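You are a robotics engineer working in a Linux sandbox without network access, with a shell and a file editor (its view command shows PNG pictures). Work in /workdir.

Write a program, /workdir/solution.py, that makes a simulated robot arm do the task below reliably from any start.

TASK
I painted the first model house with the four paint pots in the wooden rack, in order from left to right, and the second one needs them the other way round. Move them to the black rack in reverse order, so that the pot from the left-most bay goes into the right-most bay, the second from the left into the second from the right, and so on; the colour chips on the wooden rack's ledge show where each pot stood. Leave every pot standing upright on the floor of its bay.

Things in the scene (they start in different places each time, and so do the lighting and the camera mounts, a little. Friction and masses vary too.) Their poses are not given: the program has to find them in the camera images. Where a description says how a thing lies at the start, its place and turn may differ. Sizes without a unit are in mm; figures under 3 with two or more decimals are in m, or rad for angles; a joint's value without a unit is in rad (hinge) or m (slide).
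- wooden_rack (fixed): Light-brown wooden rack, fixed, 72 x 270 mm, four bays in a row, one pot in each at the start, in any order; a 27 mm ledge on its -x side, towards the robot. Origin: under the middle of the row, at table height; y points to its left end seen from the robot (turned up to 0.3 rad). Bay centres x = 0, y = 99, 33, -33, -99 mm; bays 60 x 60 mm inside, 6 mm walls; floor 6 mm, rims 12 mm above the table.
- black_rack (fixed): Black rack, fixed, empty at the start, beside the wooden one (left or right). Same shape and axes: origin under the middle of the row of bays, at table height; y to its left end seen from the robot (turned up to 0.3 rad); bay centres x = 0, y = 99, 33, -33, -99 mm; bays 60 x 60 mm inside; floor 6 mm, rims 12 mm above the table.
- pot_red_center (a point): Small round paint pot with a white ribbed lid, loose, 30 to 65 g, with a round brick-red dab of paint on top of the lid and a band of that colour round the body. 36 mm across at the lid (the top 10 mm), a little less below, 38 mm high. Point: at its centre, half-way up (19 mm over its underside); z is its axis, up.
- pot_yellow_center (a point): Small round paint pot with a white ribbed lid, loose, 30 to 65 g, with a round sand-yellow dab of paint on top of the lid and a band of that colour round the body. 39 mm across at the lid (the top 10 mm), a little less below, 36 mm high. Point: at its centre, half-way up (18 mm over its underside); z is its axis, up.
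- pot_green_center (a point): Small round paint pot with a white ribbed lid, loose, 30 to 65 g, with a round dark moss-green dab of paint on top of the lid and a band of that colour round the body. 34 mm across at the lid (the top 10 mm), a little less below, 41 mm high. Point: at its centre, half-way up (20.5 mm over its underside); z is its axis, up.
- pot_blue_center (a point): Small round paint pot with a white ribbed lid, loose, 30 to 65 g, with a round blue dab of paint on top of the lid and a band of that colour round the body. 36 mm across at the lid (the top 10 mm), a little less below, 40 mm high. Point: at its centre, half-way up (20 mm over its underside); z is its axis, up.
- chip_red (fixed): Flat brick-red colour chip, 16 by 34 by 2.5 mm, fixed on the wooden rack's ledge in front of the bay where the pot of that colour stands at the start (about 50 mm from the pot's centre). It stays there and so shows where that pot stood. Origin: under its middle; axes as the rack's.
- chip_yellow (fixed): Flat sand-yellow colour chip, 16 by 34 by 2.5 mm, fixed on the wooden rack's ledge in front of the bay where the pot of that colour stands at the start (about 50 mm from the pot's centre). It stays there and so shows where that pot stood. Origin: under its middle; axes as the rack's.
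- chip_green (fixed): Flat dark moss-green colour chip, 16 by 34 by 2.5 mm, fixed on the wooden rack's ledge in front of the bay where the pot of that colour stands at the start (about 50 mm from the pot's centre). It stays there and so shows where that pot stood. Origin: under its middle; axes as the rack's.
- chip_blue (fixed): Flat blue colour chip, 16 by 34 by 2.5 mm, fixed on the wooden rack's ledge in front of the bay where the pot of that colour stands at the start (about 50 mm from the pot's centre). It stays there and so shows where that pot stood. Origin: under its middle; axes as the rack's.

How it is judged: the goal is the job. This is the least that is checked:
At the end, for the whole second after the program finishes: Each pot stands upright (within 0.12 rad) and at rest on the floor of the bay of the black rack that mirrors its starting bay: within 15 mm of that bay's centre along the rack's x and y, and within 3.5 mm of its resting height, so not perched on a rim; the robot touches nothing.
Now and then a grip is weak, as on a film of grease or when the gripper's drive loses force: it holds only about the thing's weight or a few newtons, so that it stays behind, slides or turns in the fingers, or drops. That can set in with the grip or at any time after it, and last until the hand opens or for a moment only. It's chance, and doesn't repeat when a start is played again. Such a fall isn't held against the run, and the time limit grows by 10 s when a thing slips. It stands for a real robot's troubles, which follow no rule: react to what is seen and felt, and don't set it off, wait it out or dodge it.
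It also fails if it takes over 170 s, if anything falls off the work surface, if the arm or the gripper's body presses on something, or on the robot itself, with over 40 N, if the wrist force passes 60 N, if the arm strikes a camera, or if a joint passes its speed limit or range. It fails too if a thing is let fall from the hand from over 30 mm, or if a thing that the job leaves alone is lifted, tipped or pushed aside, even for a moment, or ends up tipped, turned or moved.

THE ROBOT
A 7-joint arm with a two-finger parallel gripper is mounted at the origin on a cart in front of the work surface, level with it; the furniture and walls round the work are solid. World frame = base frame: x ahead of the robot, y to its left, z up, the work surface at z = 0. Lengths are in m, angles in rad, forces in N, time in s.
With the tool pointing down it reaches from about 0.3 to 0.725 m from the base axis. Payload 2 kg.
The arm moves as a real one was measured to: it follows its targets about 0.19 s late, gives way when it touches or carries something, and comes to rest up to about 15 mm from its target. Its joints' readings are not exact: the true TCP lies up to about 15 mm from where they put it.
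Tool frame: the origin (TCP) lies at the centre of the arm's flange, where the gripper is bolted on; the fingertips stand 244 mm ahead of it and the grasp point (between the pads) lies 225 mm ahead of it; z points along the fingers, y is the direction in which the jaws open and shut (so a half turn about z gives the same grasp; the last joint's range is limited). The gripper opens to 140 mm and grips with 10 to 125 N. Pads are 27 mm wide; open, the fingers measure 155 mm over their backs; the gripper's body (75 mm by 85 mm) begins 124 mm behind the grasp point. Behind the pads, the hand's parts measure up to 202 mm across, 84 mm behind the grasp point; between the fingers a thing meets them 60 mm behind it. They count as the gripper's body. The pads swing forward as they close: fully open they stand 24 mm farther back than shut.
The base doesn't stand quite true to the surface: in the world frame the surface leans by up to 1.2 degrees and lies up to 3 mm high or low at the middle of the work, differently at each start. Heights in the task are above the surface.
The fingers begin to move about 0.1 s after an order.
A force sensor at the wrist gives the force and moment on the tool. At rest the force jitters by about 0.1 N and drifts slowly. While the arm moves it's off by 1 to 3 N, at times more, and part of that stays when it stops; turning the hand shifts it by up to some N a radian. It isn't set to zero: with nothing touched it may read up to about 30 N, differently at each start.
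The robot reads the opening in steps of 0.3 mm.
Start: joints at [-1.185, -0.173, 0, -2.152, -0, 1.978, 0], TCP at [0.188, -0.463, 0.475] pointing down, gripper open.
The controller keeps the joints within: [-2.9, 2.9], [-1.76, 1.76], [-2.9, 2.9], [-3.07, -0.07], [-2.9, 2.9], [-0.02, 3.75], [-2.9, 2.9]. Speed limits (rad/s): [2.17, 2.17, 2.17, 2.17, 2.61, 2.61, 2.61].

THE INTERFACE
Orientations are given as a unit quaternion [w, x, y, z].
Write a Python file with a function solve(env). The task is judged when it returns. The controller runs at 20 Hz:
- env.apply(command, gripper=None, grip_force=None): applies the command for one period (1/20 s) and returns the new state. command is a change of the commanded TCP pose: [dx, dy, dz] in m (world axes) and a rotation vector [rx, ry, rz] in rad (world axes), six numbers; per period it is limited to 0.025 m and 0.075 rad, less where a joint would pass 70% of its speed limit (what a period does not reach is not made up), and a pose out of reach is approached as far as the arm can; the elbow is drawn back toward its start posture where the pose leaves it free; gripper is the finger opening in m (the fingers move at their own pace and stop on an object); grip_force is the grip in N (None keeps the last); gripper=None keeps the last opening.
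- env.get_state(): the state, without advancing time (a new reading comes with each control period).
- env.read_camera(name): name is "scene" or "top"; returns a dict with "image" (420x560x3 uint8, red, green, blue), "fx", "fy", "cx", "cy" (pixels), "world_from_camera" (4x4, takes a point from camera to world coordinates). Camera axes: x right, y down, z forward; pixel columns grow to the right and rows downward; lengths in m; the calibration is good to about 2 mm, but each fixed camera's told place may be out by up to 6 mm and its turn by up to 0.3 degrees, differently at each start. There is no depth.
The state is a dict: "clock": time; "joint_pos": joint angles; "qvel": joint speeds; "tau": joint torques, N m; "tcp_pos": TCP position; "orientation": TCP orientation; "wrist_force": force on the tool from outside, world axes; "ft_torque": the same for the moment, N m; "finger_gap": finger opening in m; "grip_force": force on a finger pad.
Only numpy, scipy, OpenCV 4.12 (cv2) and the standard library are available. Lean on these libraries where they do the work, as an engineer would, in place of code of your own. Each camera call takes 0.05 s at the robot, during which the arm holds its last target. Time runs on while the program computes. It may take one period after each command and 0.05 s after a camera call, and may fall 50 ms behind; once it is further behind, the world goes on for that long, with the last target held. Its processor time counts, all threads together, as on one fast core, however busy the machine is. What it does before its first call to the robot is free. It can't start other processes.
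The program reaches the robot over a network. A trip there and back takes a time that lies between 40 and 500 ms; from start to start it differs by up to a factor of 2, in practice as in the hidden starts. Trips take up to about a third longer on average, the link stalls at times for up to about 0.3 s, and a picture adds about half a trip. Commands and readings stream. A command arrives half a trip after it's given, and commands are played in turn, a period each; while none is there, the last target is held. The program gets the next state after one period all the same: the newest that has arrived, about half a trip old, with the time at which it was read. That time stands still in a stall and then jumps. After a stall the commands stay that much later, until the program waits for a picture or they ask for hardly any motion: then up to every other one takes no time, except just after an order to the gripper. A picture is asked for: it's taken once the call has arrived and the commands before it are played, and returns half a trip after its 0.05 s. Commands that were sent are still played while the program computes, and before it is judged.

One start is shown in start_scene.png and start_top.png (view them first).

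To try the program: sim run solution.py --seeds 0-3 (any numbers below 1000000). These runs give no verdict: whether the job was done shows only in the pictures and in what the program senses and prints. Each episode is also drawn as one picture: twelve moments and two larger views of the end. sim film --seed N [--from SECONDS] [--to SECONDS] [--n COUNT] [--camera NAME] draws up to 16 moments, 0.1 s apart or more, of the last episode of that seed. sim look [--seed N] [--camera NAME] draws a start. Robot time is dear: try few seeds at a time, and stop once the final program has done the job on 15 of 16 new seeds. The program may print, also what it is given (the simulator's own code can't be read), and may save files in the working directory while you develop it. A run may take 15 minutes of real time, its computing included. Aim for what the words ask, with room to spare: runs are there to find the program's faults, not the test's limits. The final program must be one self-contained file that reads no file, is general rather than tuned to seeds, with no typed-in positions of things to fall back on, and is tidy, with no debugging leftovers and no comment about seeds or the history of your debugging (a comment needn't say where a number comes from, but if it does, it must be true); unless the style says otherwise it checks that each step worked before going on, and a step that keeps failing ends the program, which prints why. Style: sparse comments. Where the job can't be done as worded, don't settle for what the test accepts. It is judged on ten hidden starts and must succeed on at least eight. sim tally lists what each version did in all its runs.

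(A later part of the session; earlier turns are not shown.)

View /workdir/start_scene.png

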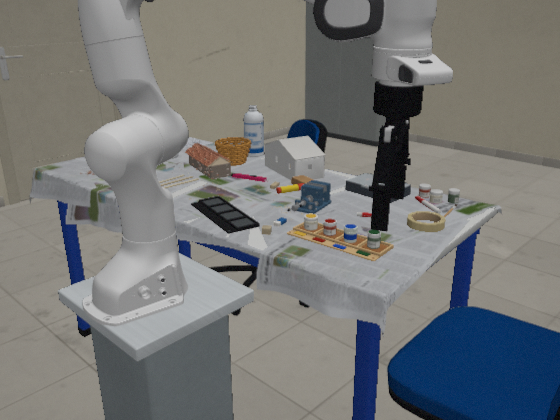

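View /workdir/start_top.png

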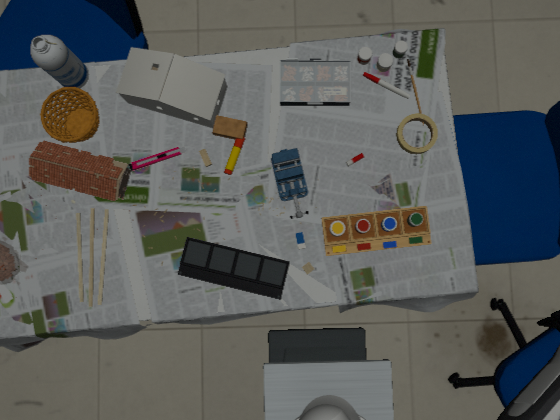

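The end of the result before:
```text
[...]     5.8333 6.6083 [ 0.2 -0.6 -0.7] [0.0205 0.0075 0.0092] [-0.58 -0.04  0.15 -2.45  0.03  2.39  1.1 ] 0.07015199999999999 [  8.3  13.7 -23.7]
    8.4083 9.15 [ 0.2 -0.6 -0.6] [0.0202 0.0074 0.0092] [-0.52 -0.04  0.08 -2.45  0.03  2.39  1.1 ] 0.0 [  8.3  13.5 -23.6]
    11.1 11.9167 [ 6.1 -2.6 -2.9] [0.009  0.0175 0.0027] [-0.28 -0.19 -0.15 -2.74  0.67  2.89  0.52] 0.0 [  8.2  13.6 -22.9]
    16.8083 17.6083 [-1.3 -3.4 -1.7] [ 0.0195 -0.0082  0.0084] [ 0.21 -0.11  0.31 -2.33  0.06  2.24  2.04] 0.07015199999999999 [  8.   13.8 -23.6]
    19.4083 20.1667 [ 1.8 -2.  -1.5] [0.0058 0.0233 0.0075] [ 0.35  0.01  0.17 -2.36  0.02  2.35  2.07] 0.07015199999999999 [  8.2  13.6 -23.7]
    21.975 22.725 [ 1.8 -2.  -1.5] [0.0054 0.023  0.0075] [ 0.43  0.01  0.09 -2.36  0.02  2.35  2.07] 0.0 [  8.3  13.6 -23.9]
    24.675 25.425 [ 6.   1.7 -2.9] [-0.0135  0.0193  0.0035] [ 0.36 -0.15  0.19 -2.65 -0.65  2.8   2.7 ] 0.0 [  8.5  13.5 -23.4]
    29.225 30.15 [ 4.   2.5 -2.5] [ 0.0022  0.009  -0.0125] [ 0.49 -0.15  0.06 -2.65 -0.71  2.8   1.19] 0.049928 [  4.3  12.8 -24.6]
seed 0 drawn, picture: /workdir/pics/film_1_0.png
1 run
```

```bash
cd /workdir; cat > dev/v.py <<'E'
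import pickle,cv2,numpy as np
from scipy.spatial.transform import Rotation as R
log,pics=pickle.load(open('dev/probe.pkl','rb'))
def proj(c,p):
    T=c['world_from_camera'];q=(np.array(p)-T[:3,3])@T[:3,:3];return np.array([c['fx']*q[0]/q[2]+c['cx'],c['fy']*q[1]/q[2]+c['cy']])
for k in (0,1):
  T=[]
  for P in pics[1:]:
    c=P[k];s=P[2];r=R.from_quat(s['orientation'],scalar_first=True)
    tip=s['tcp_pos']+r.apply([0,0,.244]);u=proj(c,tip);o=np.round(u).astype(int)-[55,55 if k==0 else 75]
    im=cv2.resize(c['image'][o[1]:o[1]+110,o[0]:o[0]+110,::-1],None,fx=5,fy=5,interpolation=cv2.INTER_CUBIC)
    im=((im/255)**.7*255).astype('u1')
    for a in(-1,1):
      for b in(-1,1):
        v=(proj(c,tip+r.apply([a*.0135,b*s['finger_gap']/2,0]))-o+.5)*5;cv2.circle(im,tuple(int(x) for x in v),2,(0,0,255),-1)
    T.append(im)
  cv2.imwrite(f'm{k}.png',np.vstack([np.hstack(T[i*3:i*3+3]) for i in range(3)]))
for i,(p,q,s) in enumerate(log[:135]):
    r=R.from_quat(s['orientation'],scalar_first=True)
    if i%3==0:print(s['clock'],np.round((p+R.from_quat(q).apply([0,0,.244]))*1e3,1),np.round((s['tcp_pos']+r.apply([0,0,.244]))*1e3,1),np.round(s['wrist_force'],1),round(s['finger_gap'],4))
E
python3 dev/v.py
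```

View /workdir/m0.png

View /workdir/m1.png

```text
0.6833 [ 189.3 -462.7  231.5] [ 188.4 -463.7  231.8] [  7.2  13.8 -23.3] 0.14
0.8333 [ 200.9 -450.   226.6] [ 188.4 -463.7  231.8] [  7.3  13.8 -23.3] 0.14
0.975 [ 223.9 -425.   216.9] [ 188.4 -463.7  231.8] [  7.2  13.7 -23.6] 0.1378
1.1333 [ 254.8 -391.2  203.9] [ 191.2 -461.8  231.1] [  6.7  13.8 -23.4] 0.0989
1.2917 [ 290.5 -352.2  188.8] [ 205.2 -447.6  223.8] [  5.   12.6 -23.2] 0.0702
1.4417 [ 327.9 -311.4  173.1] [ 232.7 -422.2  212.5] [  7.   11.4 -23.6] 0.0702
1.5917 [ 363.6 -272.4  158. ] [ 268.7 -386.3  198.7] [  6.7  15.  -22.5] 0.0702
1.7417 [ 394.6 -238.7  144.9] [ 306.9 -344.1  183.7] [  8.4  14.5 -23.2] 0.0702
1.8833 [ 417.5 -213.7  135.3] [ 341.3 -303.5  169.3] [  9.2  13.6 -24.4] 0.0702
2.0417 [ 429.2 -200.9  130.4] [ 373.8 -261.7  156.4] [  9.9  14.9 -24.1] 0.0702
2.1833 [ 430. -200.  130.] [ 397.9 -231.2  147. ] [  7.5  14.9 -24.1] 0.0702
2.3417 [ 430. -200.  130.] [ 416.5 -206.8  136.9] [  9.5  15.6 -24.1] 0.0702
2.4917 [ 430. -200.  130.] [ 423.  -196.3  130.7] [  8.1  14.3 -24.6] 0.0702
2.6333 [ 430. -200.  130.] [ 423.6 -195.8  129.4] [  8.4  13.8 -23.7] 0.0702
2.7833 [ 430. -200.  130.] [ 423.6 -197.4  130.2] [  8.7  13.5 -24.2] 0.0702
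2.9417 [ 430. -200.  130.] [ 424.  -197.2  130.7] [  8.8  13.8 -23.6] 0.0702
3.0917 [ 430. -200.  130.] [ 424.6 -196.1  130.8] [  8.7  14.3 -23.5] 0.0702
3.2417 [ 430. -200.  130.] [ 425.  -195.3  130.9] [  8.5  13.5 -23.6] 0.0702
4.15 [ 430.  -200.   125.6] [ 425.  -194.8  130.6] [  8.1  13.8 -23.5] 0.0702
4.3 [ 430.  -200.   107.4] [ 425.  -194.8  130.6] [  8.3  13.6 -23.5] 0.0702
4.4417 [ 430.  -200.    85.6] [ 425.  -194.9  130.4] [  8.3  13.6 -23.4] 0.0702
4.6 [ 430.  -200.    71.2] [ 427.9 -196.4  125.5] [  8.8  14.  -22.3] 0.0702
4.75 [ 430. -200.   70.] [ 430.  -197.6  108.7] [  7.9  12.3 -22.3] 0.0702
4.9 [ 430. -200.   70.] [ 429.2 -197.2   86.1] [  8.9  12.9 -23.8] 0.0702
5.0417 [ 430. -200.   70.] [ 427.9 -196.2   72.2] [  8.1  13.1 -24.8] 0.0702
5.2 [ 430. -200.   70.] [ 427.7 -195.9   69.1] [  7.9  13.2 -23.5] 0.0702
5.3417 [ 430. -200.   70.] [ 428.1 -195.8   69.2] [  8.2  13.4 -23.3] 0.0702
5.4917 [ 430. -200.   70.] [ 428.2 -195.6   69.2] [  8.3  13.4 -23.2] 0.0702
5.65 [ 430. -200.   70.] [ 428.2 -195.7   69.3] [  8.   13.6 -23.3] 0.0702
5.8 [ 430. -200.   70.] [ 428.2 -195.7   69.3] [  8.1  13.5 -23.5] 0.0702
6.7083 [ 430. -200.   70.] [ 428.3 -195.6   69.4] [  8.1  13.6 -23.6] 0.0702
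6.8583 [ 430. -200.   70.] [ 428.3 -195.6   69.4] [  8.   13.5 -23.5] 0.0702
7.0 [ 430. -200.   70.] [ 428.3 -195.7   69.4] [  8.2  13.8 -23.6] 0.0518
7.15 [ 430. -200.   70.] [ 428.3 -195.8   69.4] [  8.1  13.6 -23.6] 0.0142
7.3083 [ 430. -200.   70.] [ 428.3 -195.8   69.4] [  8.4  13.6 -23.6] 0.0
7.45 [ 430. -200.   70.] [ 428.3 -195.8   69.4] [  8.3  13.5 -23.4] 0.0
7.6083 [ 430. -200.   70.] [ 428.3 -195.7   69.4] [  8.3  13.6 -23.5] 0.0
7.7583 [ 430. -200.   70.] [ 428.3 -195.8   69.4] [  8.3  13.8 -23.7] 0.0
7.9083 [ 430. -200.   70.] [ 428.3 -195.8   69.4] [  8.2  13.6 -23.6] 0.0
8.0583 [ 430. -200.   70.] [ 428.3 -195.8   69.5] [  8.4  13.6 -23.7] 0.0
8.2083 [ 430. -200.   70.] [ 428.3 -195.8   69.5] [  8.3  13.7 -23.4] 0.0
8.35 [ 430. -200.   70.] [ 428.3 -195.8   69.5] [  8.2  13.6 -23.3] 0.0
9.25 [ 431.5 -200.    71. ] [ 428.3 -195.7   69.5] [  8.2  13.7 -23.4] 0.0
9.4 [ 437.8 -200.    75.2] [ 428.3 -195.7   69.5] [  8.5  13.5 -23.6] 0.0
9.5583 [ 446.5 -200.    81. ] [ 430.1 -196.9   69.9] [  8.6  13.9 -23.5] 0.0
```

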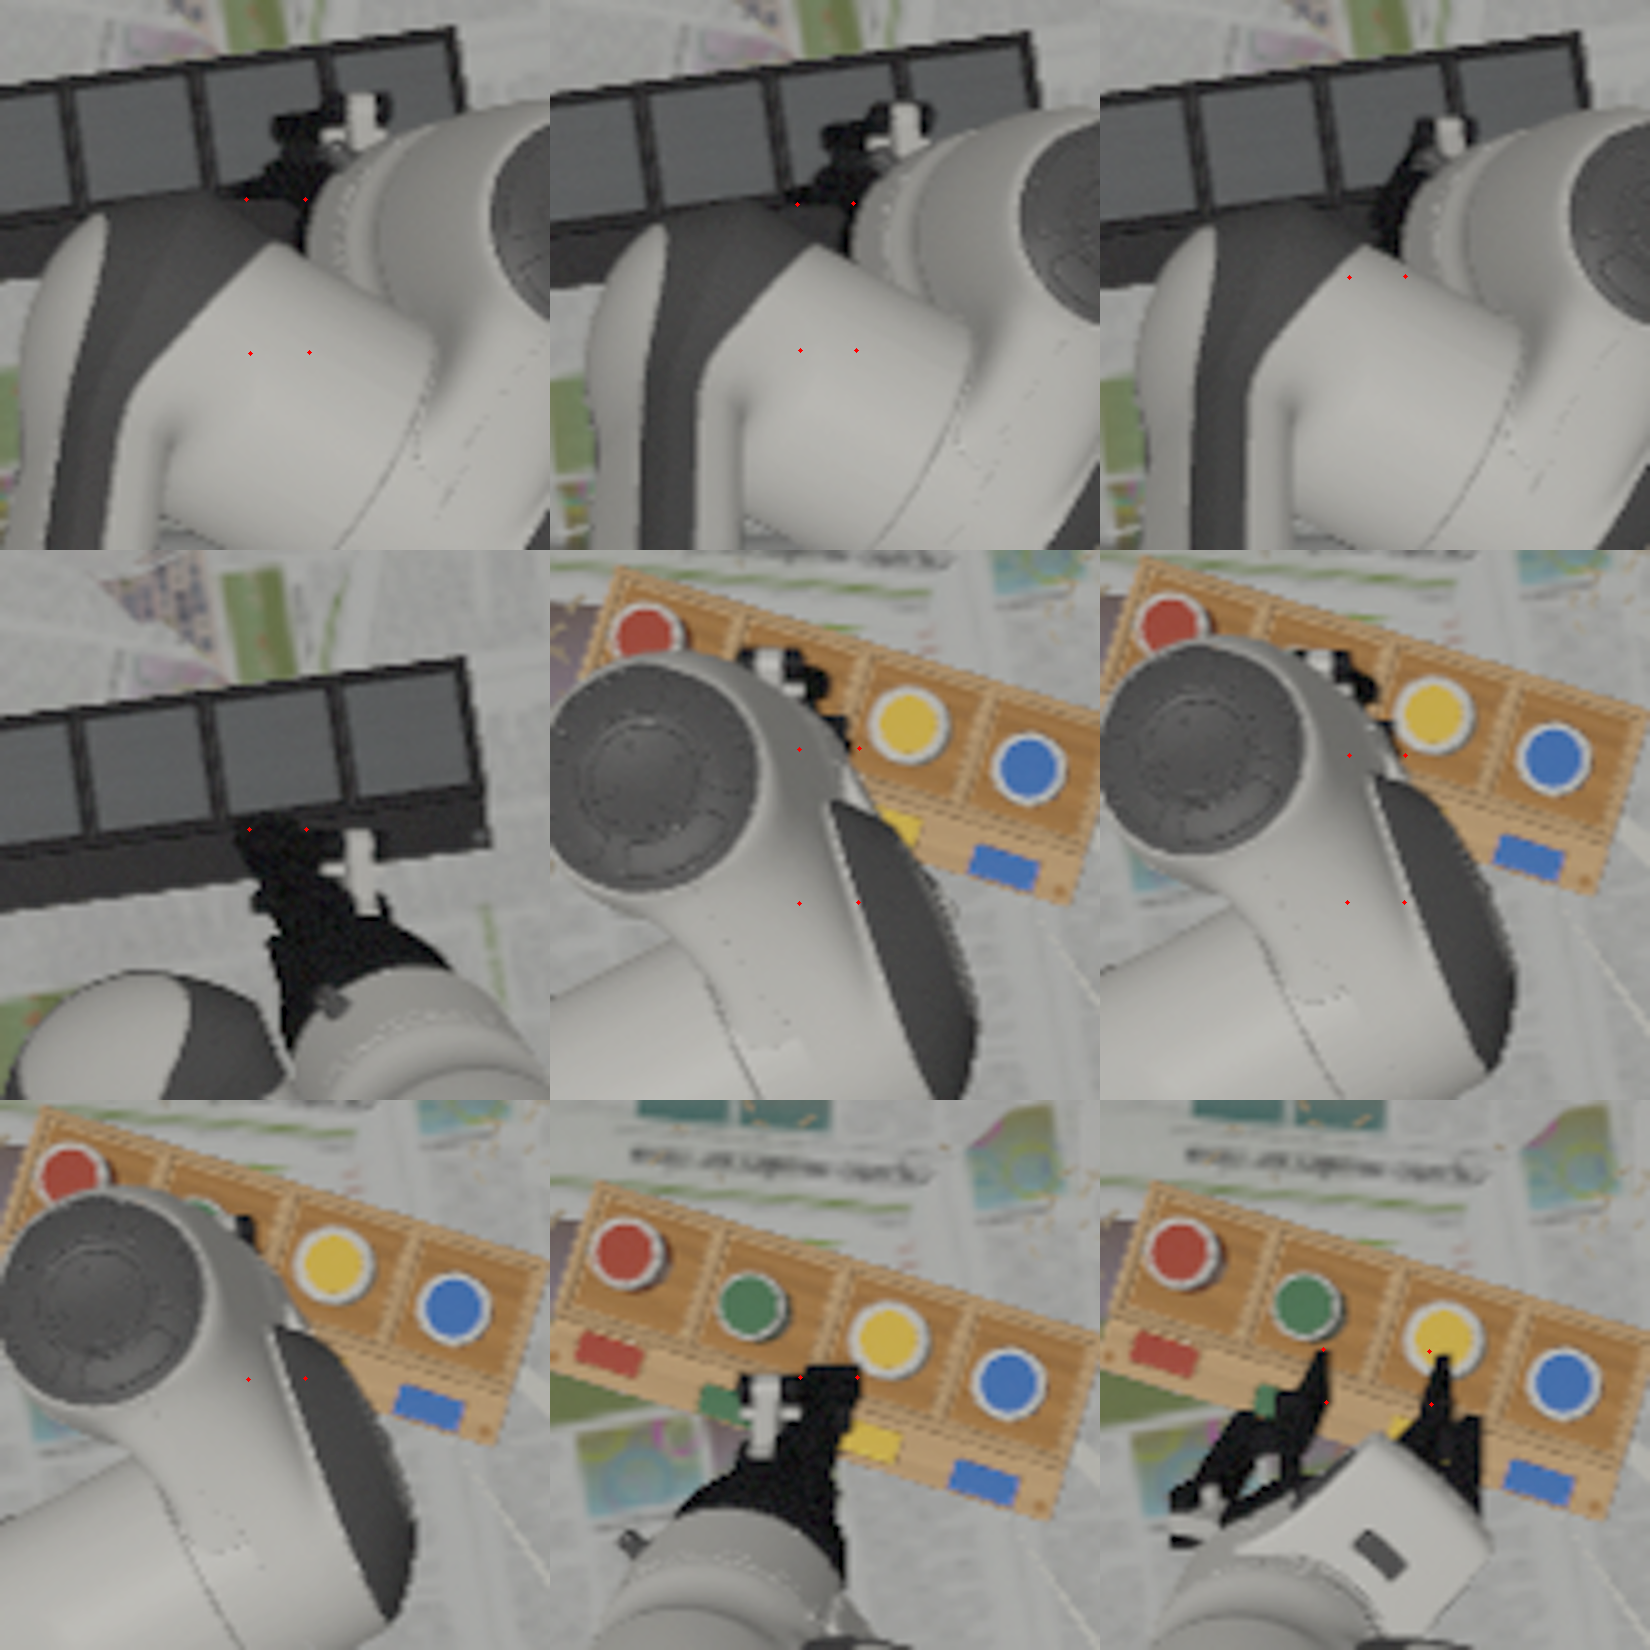

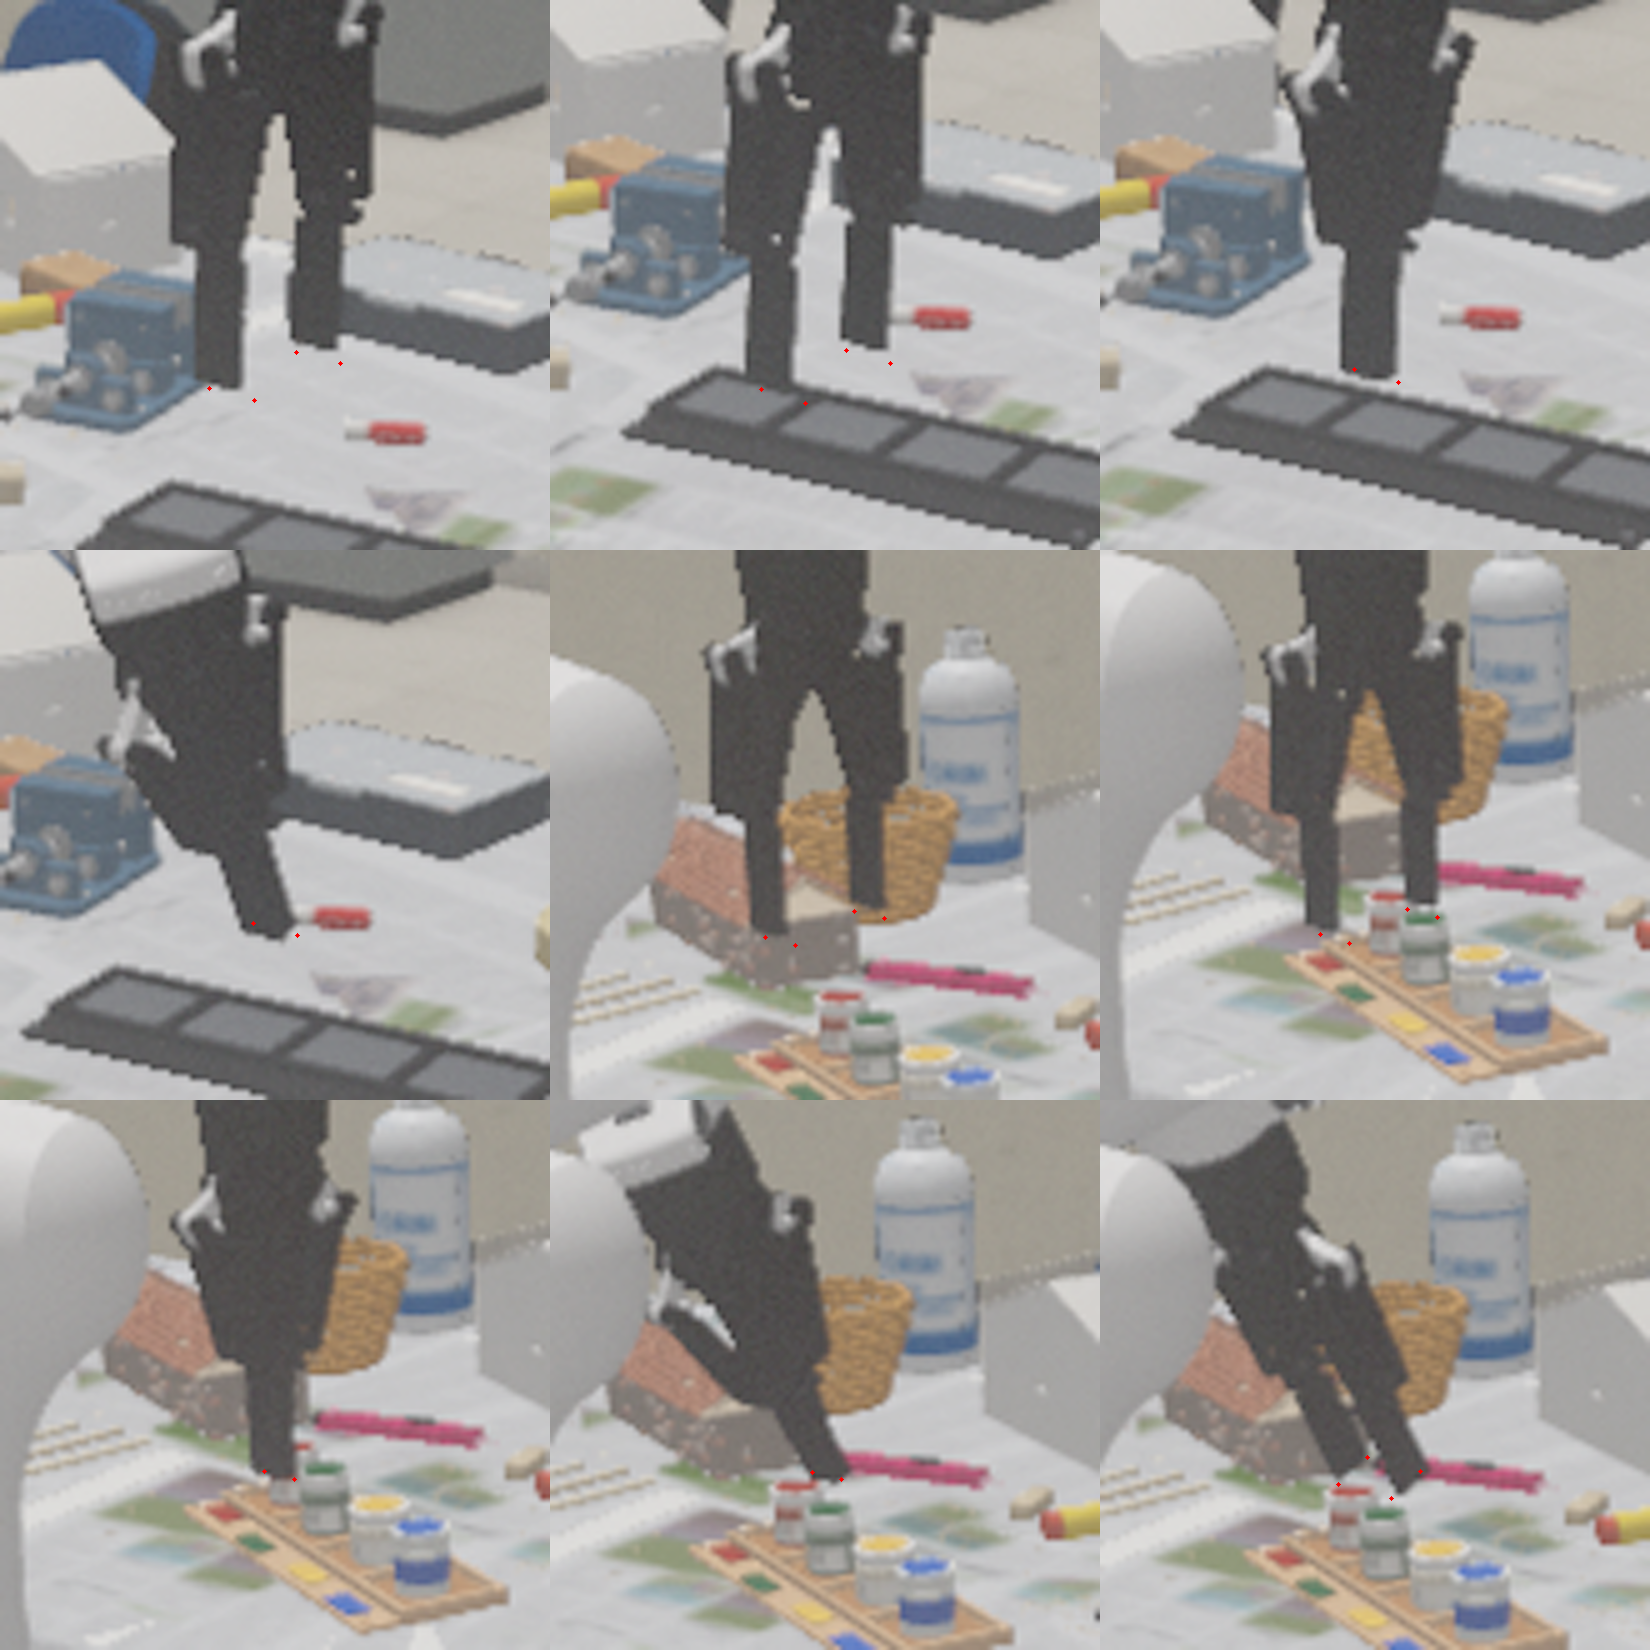

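```bash
cd /workdir; cat > dev/p1.py <<'E'
"""Move four paint pots from the wooden rack to the black rack in reverse order.

Places are kept as the top camera sees them, with z measured from the surface.
The arm is tied to that frame by sighting its fingertips beside each rack.
"""
from collections import namedtuple
from itertools import product

import cv2
import numpy as np
from scipy import ndimage, optimize
from scipy.spatial.transform import Rotation, Slerp

PERIOD = 0.05
UP = np.array([0.0, 0.0, 1.0])
TOOL_LENGTH = 0.244

BAY_Y = (0.099, 0.033, -0.033, -0.099)
FLOOR = 0.006
RIM = 0.012

Pot = namedtuple("Pot", "name width height hue hue_span")
POTS = (
    Pot("red", 0.036, 0.038, 2, 7),
    Pot("yellow", 0.039, 0.036, 26, 7),
    Pot("green", 0.034, 0.041, 66, 18),
    Pot("blue", 0.036, 0.040, 110, 12),
)


class Failure(Exception):
    pass


def box(xs, ys, zs):
    return np.array(list(product(xs, ys, zs)))


def heading(yaw):
    return np.array([np.cos(yaw), np.sin(yaw), 0.0])


def at_height(point, z):
    return np.array([point[0], point[1], z])


RACK_CORNERS = np.vstack([
    box((-0.036, 0.036), (-0.135, 0.135), (0, RIM)),
    box((-0.063, -0.036), (-0.135, 0.135), (0, FLOOR)),
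])
SHUT_FINGER_CORNERS = box((-0.0135, 0.0135), (-0.0075, 0.0075), (-0.06, 0))


class Rack:
    def __init__(self, x, y, yaw):
        self.origin = np.array([x, y, 0.0])
        self.yaw = yaw
        self.turn = Rotation.from_rotvec(yaw * UP)

    def world(self, points):
        return self.turn.apply(points) + self.origin

    def local(self, points):
        return self.turn.apply(points - self.origin, inverse=True)

    def bay(self, index):
        return self.world([0, BAY_Y[index], FLOOR])

    def covers(self, points):
        x, y, _ = self.local(points).T
        return (x > -0.063) & (x < 0.036) & (abs(y) < 0.135)


class View:
    """One picture with its camera model."""

    def __init__(self, reading):
        self.image = reading["image"]
        self.rgb = self.image.astype(np.float32)
        self.focal = np.array([reading["fx"], reading["fy"]])
        self.centre = np.array([reading["cx"], reading["cy"]])
        pose = np.asarray(reading["world_from_camera"])
        self.axes, self.eye = pose[:3, :3], pose[:3, 3]
        hsv = cv2.cvtColor(self.image, cv2.COLOR_RGB2HSV).astype(np.float32)
        self.hue, self.saturation, self.value = hsv[..., 0], hsv[..., 1] / 255, hsv[..., 2]
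        self.paper = float(np.median(self.plan(self.value, 0)))

    def project(self, points):
        local = (points - self.eye) @ self.axes
        return local[..., :2] / local[..., 2:] * self.focal + self.centre

    def back_project(self, pixel, z):
        ray = self.axes @ np.append((pixel - self.centre) / self.focal, 1)
        return self.eye + ray * (z - self.eye[2]) / ray[2]

    def plan(self, channel, z):
        return sample(channel, self.project(GRID + z * UP))

    def tint(self, hue, span, saturation=0.3):
        off = abs((self.hue - hue + 90) % 180 - 90)
        return (off <= span) & (self.saturation > saturation) & (self.value > 0.25 * self.paper)

    def woodiness(self):
        warmth = (self.rgb[..., 0] - self.rgb[..., 2]) / self.paper
        return np.clip(warmth / 0.5, 0, 1) * self.tint(17, 11, 0.1)

    def blackness(self):
        chroma = self.value * self.saturation
        return np.clip((0.95 - (self.value + chroma) / self.paper) / 0.55, 0, 1)


CELL = 0.003
GRID = np.stack(np.meshgrid(np.arange(0.24, 0.78, CELL), np.arange(-0.62, 0.62, CELL), 0.0,
                            indexing="ij"), axis=-1)[:, :, 0]


def sample(channel, pixels):
    return cv2.remap(np.ascontiguousarray(channel, np.float32), pixels.astype(np.float32), None,
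                     cv2.INTER_LINEAR, borderMode=cv2.BORDER_REPLICATE)


def outline(view, corners):
    """Pixels along a convex solid's silhouette, and their outward normals."""
    hull = cv2.convexHull(view.project(corners).astype(np.float32))[:, 0]
    sides = np.roll(hull, -1, axis=0) - hull
    lengths = np.linalg.norm(sides, axis=1)
    ends = np.cumsum(lengths)
    along = (np.arange(200) + 0.5) / 200 * ends[-1]
    side = np.searchsorted(ends, along)
    tangents = sides[side] / lengths[side, None]
    pixels = hull[side] + tangents * (along - (ends - lengths)[side])[:, None]
    return pixels, tangents[:, ::-1] * [1, -1]


def edge_contrast(channel, pixels, normals):
    return (sample(channel, pixels - normals) - sample(channel, pixels + normals)).mean(axis=-1)


def align(channel, pixels, normals, reach):
    """The pixel shift that best lays an outline on a bright shape, and its contrast."""
    best = np.zeros(2)
    for span, step in ((reach, 1.0), (1.0, 0.1)):
        steps = np.arange(-span, span + step / 2, step)
        shifts = best + np.array(list(product(steps, steps)))
        scores = edge_contrast(channel, pixels + shifts[:, None], normals)
        best = shifts[scores.argmax()]
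    return best, scores.max()


def find_rack(view, channel, name):
    plan = view.plan(channel, FLOOR)
    half = 56
    patch = GRID[:2 * half + 1, :2 * half + 1] - GRID[half, half]
    matches = []
    for yaw in np.arange(-0.4, 0.41, 0.04):
        inside = Rack(0, 0, yaw).covers(patch.reshape(-1, 3)).reshape(patch.shape[:2])
        around = ndimage.binary_dilation(inside, iterations=4) & ~inside
        template = (inside / inside.sum() - around / around.sum()).astype(np.float32)
        _, score, _, (col, row) = cv2.minMaxLoc(
            cv2.filter2D(plan, -1, template, borderType=cv2.BORDER_CONSTANT))
        matches.append((score, *GRID[row, col, :2], yaw))
    score, *guess = max(matches)
    if score < 0.3:
        raise Failure(f"the {name} rack can't be seen")

    def cost(pose):
        pixels, normals = outline(view, Rack(*pose).world(RACK_CORNERS))
        return -edge_contrast(channel, pixels[None], normals)[0]

    simplex = guess + np.vstack([np.zeros(3), np.diag([0.003, 0.003, 0.02])])
    fit = optimize.minimize(cost, guess, method="Nelder-Mead", options={"initial_simplex": simplex})
    return Rack(*fit.x)


def find_lids(view, pot):
    """Pixels at the middle of round dabs of the pot's colour that have a white border."""
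    mask = view.tint(pot.hue, pot.hue_span, 0.25).astype(np.uint8)
    mask = cv2.morphologyEx(mask, cv2.MORPH_OPEN, np.ones((3, 3), np.uint8))
    radius = pot.width / 2 * view.focal[0] / (view.eye[2] - pot.height)
    circle = np.array([heading(a)[:2] for a in np.linspace(0, 2 * np.pi, 24, endpoint=False)])
    lids = []
    for contour in cv2.findContours(mask, cv2.RETR_LIST, cv2.CHAIN_APPROX_NONE)[0]:
        if len(contour) < 16:
            continue
        middle, size, _ = cv2.fitEllipse(contour)
        border = (middle + 0.88 * radius * circle)[None]
        dab = (middle + 0.4 * radius * circle)[None]
        paleness = np.median(sample(view.saturation, border)) / np.median(sample(view.saturation, dab) + 1e-3)
        if 1.0 * radius < min(size) and max(size) < 1.9 * radius:
            lids.append((np.array(middle), np.array(size)/radius, paleness, np.percentile(sample(view.rgb.min(axis=2),border),25)/view.paper, sample(mask,dab).mean()))
    return lids
E
cat > dev/t1.py <<'E'
import sys,pickle,time;sys.path.insert(0,'dev')
from p1 import *
log,pics=pickle.load(open('dev/probe.pkl','rb'))
T=[]
def draw(im,px,o,k,c=(0,0,255)):
    for p in px: cv2.circle(im,tuple(int(x) for x in (p-o+.5)*k),1,c,-1)
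for i in range(1,13):
    c=dict(pics[0][0]);c['image']=cv2.imread(f'pics/look_{i}.png')[...,::-1].copy();t=time.process_time();v=View(c)
    rs=[find_rack(v,v.woodiness(),'w'),find_rack(v,v.blackness(),'b')]
    print(i,[(r.origin.round(3),round(r.yaw,2)) for r in rs],time.process_time()-t,v.paper)
    for p in POTS:
        for l in find_lids(v,p):
            u=l[0].round().astype(int);print('   ',p.name,rs[0].local(v.back_project(l[0],p.height+FLOOR)).round(3),l[1].round(2),np.round(l[2:],2),v.hue[u[1],u[0]],v.saturation[u[1],u[0]].round(2))
    for r in rs:
        o=v.project(r.origin).astype(int)-[65,35];im=cv2.resize(v.image[o[1]:o[1]+80,o[0]:o[0]+130,::-1],None,fx=3,fy=3,interpolation=cv2.INTER_CUBIC)
        draw(im,outline(v,r.world(RACK_CORNERS))[0][::3],o,3);draw(im,[v.project(r.bay(k)) for k in range(4)],o,3);T.append(im)
cv2.imwrite('m.png',np.vstack([np.hstack(T[i*4:i*4+4]) for i in range(6)]))
v=View(pics[0][0]);rs=[find_rack(v,v.woodiness(),'w'),find_rack(v,v.blackness(),'b')];T=[]
for r,s,f in zip(rs,(View(pics[0][1]),View(pics[5][1])),(View.woodiness,View.blackness)):
    px,n=outline(s,r.world(RACK_CORNERS));sh,sc=align(f(s),px,n,10);print(sh,sc)
    o=s.project(r.origin).astype(int)-[65,30];im=cv2.resize(s.image[o[1]:o[1]+60,o[0]:o[0]+130,::-1],None,fx=10,fy=10,interpolation=cv2.INTER_CUBIC)
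    draw(im,px+sh,o,10);draw(im,s.project(r.world(RACK_CORNERS))+sh,o,10,(0,255,0))
    draw(im,[s.project(v.back_project(l[0],p.height+FLOOR))+sh for p in POTS for l in find_lids(v,p)],o,10,(255,255,255));T.append(im)
cv2.imwrite('z.png',np.vstack(T))
E
python3 dev/t1.py
```

View /workdir/m.png

View /workdir/z.png

```text
1 [(array([0.493, 0.262, 0.   ]), np.float64(-0.3)), (array([ 0.501, -0.184,  0.   ]), np.float64(0.13))] 0.19105114600000017 123.08544921875
    red [0.004 0.102 0.044] [1.43 1.55] [0.23 0.88 1.  ] 3.0 0.73
    red [0.226 0.009 0.044] [1.13 1.28] [0.62 0.27 1.  ] 5.0 0.89
    yellow [ 0.031 -0.239  0.042] [1.04 1.15] [0.1  0.99 1.  ] 20.0 0.31
    yellow [ 0.001 -0.036  0.042] [1.41 1.45] [0.14 1.03 1.  ] 23.0 0.75
    green [-0.003  0.035  0.047] [1.37 1.48] [0.39 0.68 1.  ] 65.0 0.42
    blue [-0.059 -0.242  0.046] [1.05 1.63] [0.07 0.93 1.  ] 104.0 0.79
    blue [-0.002 -0.099  0.046] [1.43 1.53] [0.14 1.01 1.  ] 109.0 0.73
2 [(array([ 0.504, -0.184,  0.   ]), np.float64(0.29)), (array([0.506, 0.325, 0.   ]), np.float64(-0.03))] 0.18818544400000015 121.45458984375
    red [0.001 0.031 0.044] [1.49 1.56] [0.23 0.83 1.  ] 4.0 0.85
    red [0.34  0.334 0.044] [1.17 1.53] [0.57 0.27 1.  ] 6.0 0.91
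    yellow [-0.252 -0.119  0.042] [1.02 1.82] [0.85 0.36 0.68] 18.0 0.32
    yellow [-0.005  0.099  0.042] [1.44 1.45] [0.18 0.99 1.  ] 23.0 0.87
    yellow [0.046 0.255 0.042] [1.15 1.22] [0.27 0.94 1.  ] 22.0 0.33
    green [-0.003 -0.1    0.047] [1.45 1.54] [0.34 0.63 1.  ] 64.0 0.51
    blue [-0.002 -0.036  0.046] [1.4  1.52] [0.18 0.89 1.  ] 109.0 0.81
3 [(array([0.51 , 0.275, 0.   ]), np.float64(-0.21)), (array([ 0.558, -0.164,  0.   ]), np.float64(-0.24))] 0.18500659400000008 124.1748046875
    red [0.001 0.03  0.044] [1.43 1.53] [0.19 0.83 1.  ] 4.0 0.77
    red [ 0.216 -0.006  0.044] [1.16 1.21] [0.59 0.23 1.  ] 5.0 0.89
    yellow [-0.024 -0.257  0.042] [1.   1.15] [0.12 1.02 1.  ] 22.0 0.29
    yellow [ 0.    -0.096  0.042] [1.33 1.44] [0.11 0.98 1.  ] 23.0 0.83
    green [0.002 0.098 0.047] [1.38 1.49] [0.51 0.67 1.  ] 63.0 0.42
    blue [-0.087 -0.239  0.046] [1.05 1.57] [0.07 0.96 1.  ] 104.0 0.77
    blue [ 0.001 -0.034  0.046] [1.42 1.46] [0.16 0.98 1.  ] 109.0 0.77
4 [(array([ 0.539, -0.137,  0.   ]), np.float64(0.07)), (array([0.497, 0.375, 0.   ]), np.float64(-0.19))] 0.18815288500000005 121.30859375
    red [-0.004  0.098  0.044] [1.44 1.47] [0.28 0.92 1.  ] 4.0 0.66
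    red [0.207 0.339 0.044] [1.12 1.33] [0.48 0.26 1.  ] 5.0 0.9
    yellow [-0.067  0.196  0.042] [1.02 1.06] [0.05 1.01 1.  ] 19.0 0.28
    yellow [ 0.001 -0.031  0.042] [1.36 1.39] [0.11 0.94 1.  ] 22.0 0.72
    green [ 0.003 -0.099  0.047] [1.43 1.46] [0.36 0.7  1.  ] 66.0 0.44
    blue [-0.159  0.143  0.046] [1.03 1.53] [0.04 0.96 1.  ] 104.0 0.79
    blue [-0.     0.035  0.046] [1.43 1.5 ] [0.13 1.02 1.  ] 109.0 0.69
5 [(array([0.466, 0.251, 0.   ]), np.float64(-0.22)), (array([ 0.489, -0.138,  0.   ]), np.float64(-0.17))] 0.17293584199999978 117.291015625
    red [ 0.004 -0.099  0.044] [1.47 1.6 ] [0.23 0.84 1.  ] 4.0 0.78
    red [0.025 0.354 0.044] [1.46 1.87] [0.97 0.32 0.69] 9.0 0.56
    red [0.051 0.516 0.044] [1.1  1.69] [0.96 0.32 0.58] 9.0 0.56
    red [0.224 0.032 0.044] [1.13 1.31] [0.6  0.19 1.  ] 5.0 0.89
    yellow [ 0.004 -0.037  0.042] [1.34 1.45] [0.05 1.04 1.  ] 30.0 0.71
    green [0.003 0.036 0.047] [1.5 1.5] [0.34 0.7  1.  ] 65.0 0.45
    blue [-0.055 -0.231  0.046] [1.07 1.62] [0.07 0.86 1.  ] 104.0 0.84
    blue [0.001 0.103 0.046] [1.5  1.55] [0.15 0.97 1.  ] 109.0 0.79
6 [(array([ 0.467, -0.173,  0.   ]), np.float64(-0.11)), (array([0.5  , 0.294, 0.   ]), np.float64(-0.25))] 0.1787133270000001 115.4609375
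    red [-0.001 -0.099  0.044] [1.5  1.55] [0.13 0.86 1.  ] 4.0 0.79
    red [0.061 0.74  0.044] [1.28 1.66] [1.   0.32 0.62] 10.0 0.6
    red [0.054 0.832 0.044] [1.2  1.72] [0.97 0.34 0.89] 9.0 0.59
    red [0.115 0.756 0.044] [1.04 1.27] [0.96 0.35 0.76] 10.0 0.58
    red [0.195 0.419 0.044] [1.22 1.27] [0.55 0.3  1.  ] 5.0 0.93
    yellow [ 0.    -0.036  0.042] [1.32 1.35] [0.06 0.99 1.  ] 31.0 0.65
    green [0.004 0.094 0.047] [1.38 1.5 ] [0.41 0.74 1.  ] 62.0 0.4
    blue [-0.118  0.211  0.046] [1.1  1.62] [0.09 0.95 1.  ] 105.0 0.82
    blue [0.004 0.031 0.046] [1.43 1.52] [0.17 0.99 1.  ] 109.0 0.71
7 [(array([0.489, 0.293, 0.   ]), np.float64(-0.1)), (array([ 0.558, -0.142,  0.   ]), np.float64(-0.12))] 0.18780456499999998 110.7021484375
    red [-0.003  0.093  0.044] [1.41 1.54] [0.17 0.91 1.  ] 3.0 0.67
    red [0.134 0.332 0.044] [1.21 1.29] [1.   0.34 0.59] 8.0 0.55
    red [0.132 0.369 0.044] [1.07 1.71] [1.   0.33 0.5 ] 8.0 0.55
    red [ 0.244 -0.052  0.044] [1.11 1.19] [0.42 0.45 1.  ] 4.0 0.7
    yellow [0.004 0.034 0.042] [1.34 1.36] [0.09 1.06 1.  ] 28.0 0.62
    green [-0.003 -0.102  0.047] [1.36 1.5 ] [0.47 0.76 1.  ] 65.0 0.32
    blue [-0.08  -0.284  0.046] [1.02 1.61] [0.13 0.96 1.  ] 107.0 0.59
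    blue [-0.002 -0.031  0.046] [1.43 1.52] [0.18 1.   1.  ] 111.0 0.64
8 [(array([ 0.481, -0.144,  0.   ]), np.float64(-0.15)), (array([0.471, 0.357, 0.   ]), np.float64(0.21))] 0.187773446 116.02099609375
    red [ 0.002 -0.034  0.044] [1.5  1.58] [0.21 0.86 1.  ] 4.0 0.8
    red [0.049 0.755 0.044] [1.01 1.42] [0.98 0.35 0.78] 9.0 0.53
    red [0.09  0.929 0.044] [1.04 1.66] [0.96 0.35 0.86] 9.0 0.56
    red [0.191 0.423 0.044] [1.14 1.33] [0.61 0.2  1.  ] 5.0 0.91
    yellow [-0.001  0.095  0.042] [1.33 1.43] [0.07 1.1  1.  ] 30.0 0.66
    green [-0.003 -0.1    0.047] [1.49 1.53] [0.37 0.67 1.  ] 66.0 0.51
    blue [-0.128 -0.443  0.046] [1.43 1.79] [0.98 0.   1.  ] 106.0 1.0
    blue [-0.141  0.203  0.046] [1.07 1.6 ] [0.05 0.93 1.  ] 105.0 0.82
    blue [-0.001  0.031  0.046] [1.47 1.5 ] [0.2  1.02 1.  ] 109.0 0.76
9 [(array([0.462, 0.232, 0.   ]), np.float64(0.2)), (array([ 0.539, -0.142,  0.   ]), np.float64(-0.05))] 0.18481331400000034 120.015625
    red [0.    0.096 0.044] [1.44 1.55] [0.22 0.85 1.  ] 4.0 0.72
    red [ 0.239 -0.049  0.044] [1.13 1.3 ] [0.56 0.19 1.  ] 6.0 0.92
    yellow [-0.002  0.035  0.042] [1.39 1.42] [0.14 1.02 1.  ] 30.0 0.66
    green [ 0.002 -0.033  0.047] [1.43 1.48] [0.49 0.72 1.  ] 60.0 0.35
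    blue [-0.002 -0.1    0.046] [1.43 1.51] [0.17 0.98 1.  ] 109.0 0.65
    blue [-0.038 -0.813  0.046] [1.06 1.37] [1.   0.   0.85] 108.0 1.0
10 [(array([ 0.573, -0.17 ,  0.   ]), np.float64(0.16)), (array([0.542, 0.291, 0.   ]), np.float64(0.24))] 0.18331255899999999 116.5
    red [0.    0.094 0.044] [1.43 1.53] [0.23 0.84 1.  ] 4.0 0.75
    red [0.223 0.849 0.044] [1.42 1.61] [0.95 0.33 0.99] 10.0 0.55
    red [0.226 0.813 0.044] [1.13 1.42] [0.97 0.32 0.79] 9.0 0.56
    red [0.203 0.341 0.044] [1.17 1.2 ] [0.59 0.29 1.  ] 4.0 0.88
    yellow [ 0.003 -0.097  0.042] [1.36 1.42] [0.08 0.98 1.  ] 29.0 0.74
    green [0.003 0.033 0.047] [1.38 1.48] [0.35 0.69 1.  ] 66.0 0.44
    blue [-0.147  0.178  0.046] [1.07 1.64] [0.07 0.9  1.  ] 105.0 0.81
    blue [ 0.002 -0.037  0.046] [1.48 1.54] [0.15 0.98 1.  ] 109.0 0.77
11 [(array([0.463, 0.376, 0.   ]), np.float64(-0.18)), (array([ 0.46 , -0.151,  0.   ]), np.float64(0.24))] 0.18647128499999965 128.7734375
    red [ 0.002 -0.037  0.044] [1.49 1.52] [0.22 0.86 1.  ] 4.0 0.69
    red [0.087 0.21  0.044] [1.12 1.62] [0.97 0.37 0.64] 9.0 0.54
    red [0.135 0.228 0.044] [1.31 1.52] [0.98 0.39 0.7 ] 10.0 0.54
    red [ 0.273 -0.086  0.044] [1.22 1.46] [0.53 0.38 1.  ] 4.0 0.76
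    yellow [0.002 0.034 0.042] [1.38 1.44] [0.17 0.97 1.  ] 21.0 0.76
    green [ 0.003 -0.101  0.047] [1.31 1.48] [0.55 0.71 1.  ] 57.0 0.33
    blue [-0.016 -0.339  0.046] [1.04 1.54] [0.11 1.   1.  ] 106.0 0.56
    blue [0.003 0.1   0.046] [1.42 1.45] [0.2  0.93 1.  ] 112.0 0.65
12 [(array([0.505, 0.282, 0.   ]), np.float64(-0.29)), (array([ 0.459, -0.135,  0.   ]), np.float64(-0.23))] 0.18463967199999942 118.6376953125
    red [-0.001  0.03   0.044] [1.48 1.53] [0.14 0.86 1.  ] 3.0 0.91
    red [0.001 0.379 0.044] [1.15 1.8 ] [0.96 0.28 0.62] 10.0 0.61
    red [0.003 0.468 0.044] [1.1  1.53] [0.96 0.27 0.42] 9.0 0.58
    red [ 0.205 -0.012  0.044] [1.21 1.3 ] [0.54 0.26 1.  ] 5.0 0.91
    yellow [ 0.004 -0.204  0.042] [1.03 1.04] [0.11 0.97 1.  ] 21.0 0.29
    yellow [-0.001 -0.1    0.042] [1.36 1.46] [0.07 1.02 1.  ] 23.0 0.92
    green [ 0.001 -0.031  0.047] [1.43 1.52] [0.28 0.65 1.  ] 66.0 0.58
    blue [-0.059 -0.248  0.046] [1.05 1.59] [0.07 0.9  1.  ] 105.0 0.82
    blue [0.002 0.099 0.046] [1.41 1.54] [0.14 0.92 1.  ] 109.0 0.89
[ 0.6 -2.6] 0.36347386
[ 1.2 -0.5] 0.66124177
```

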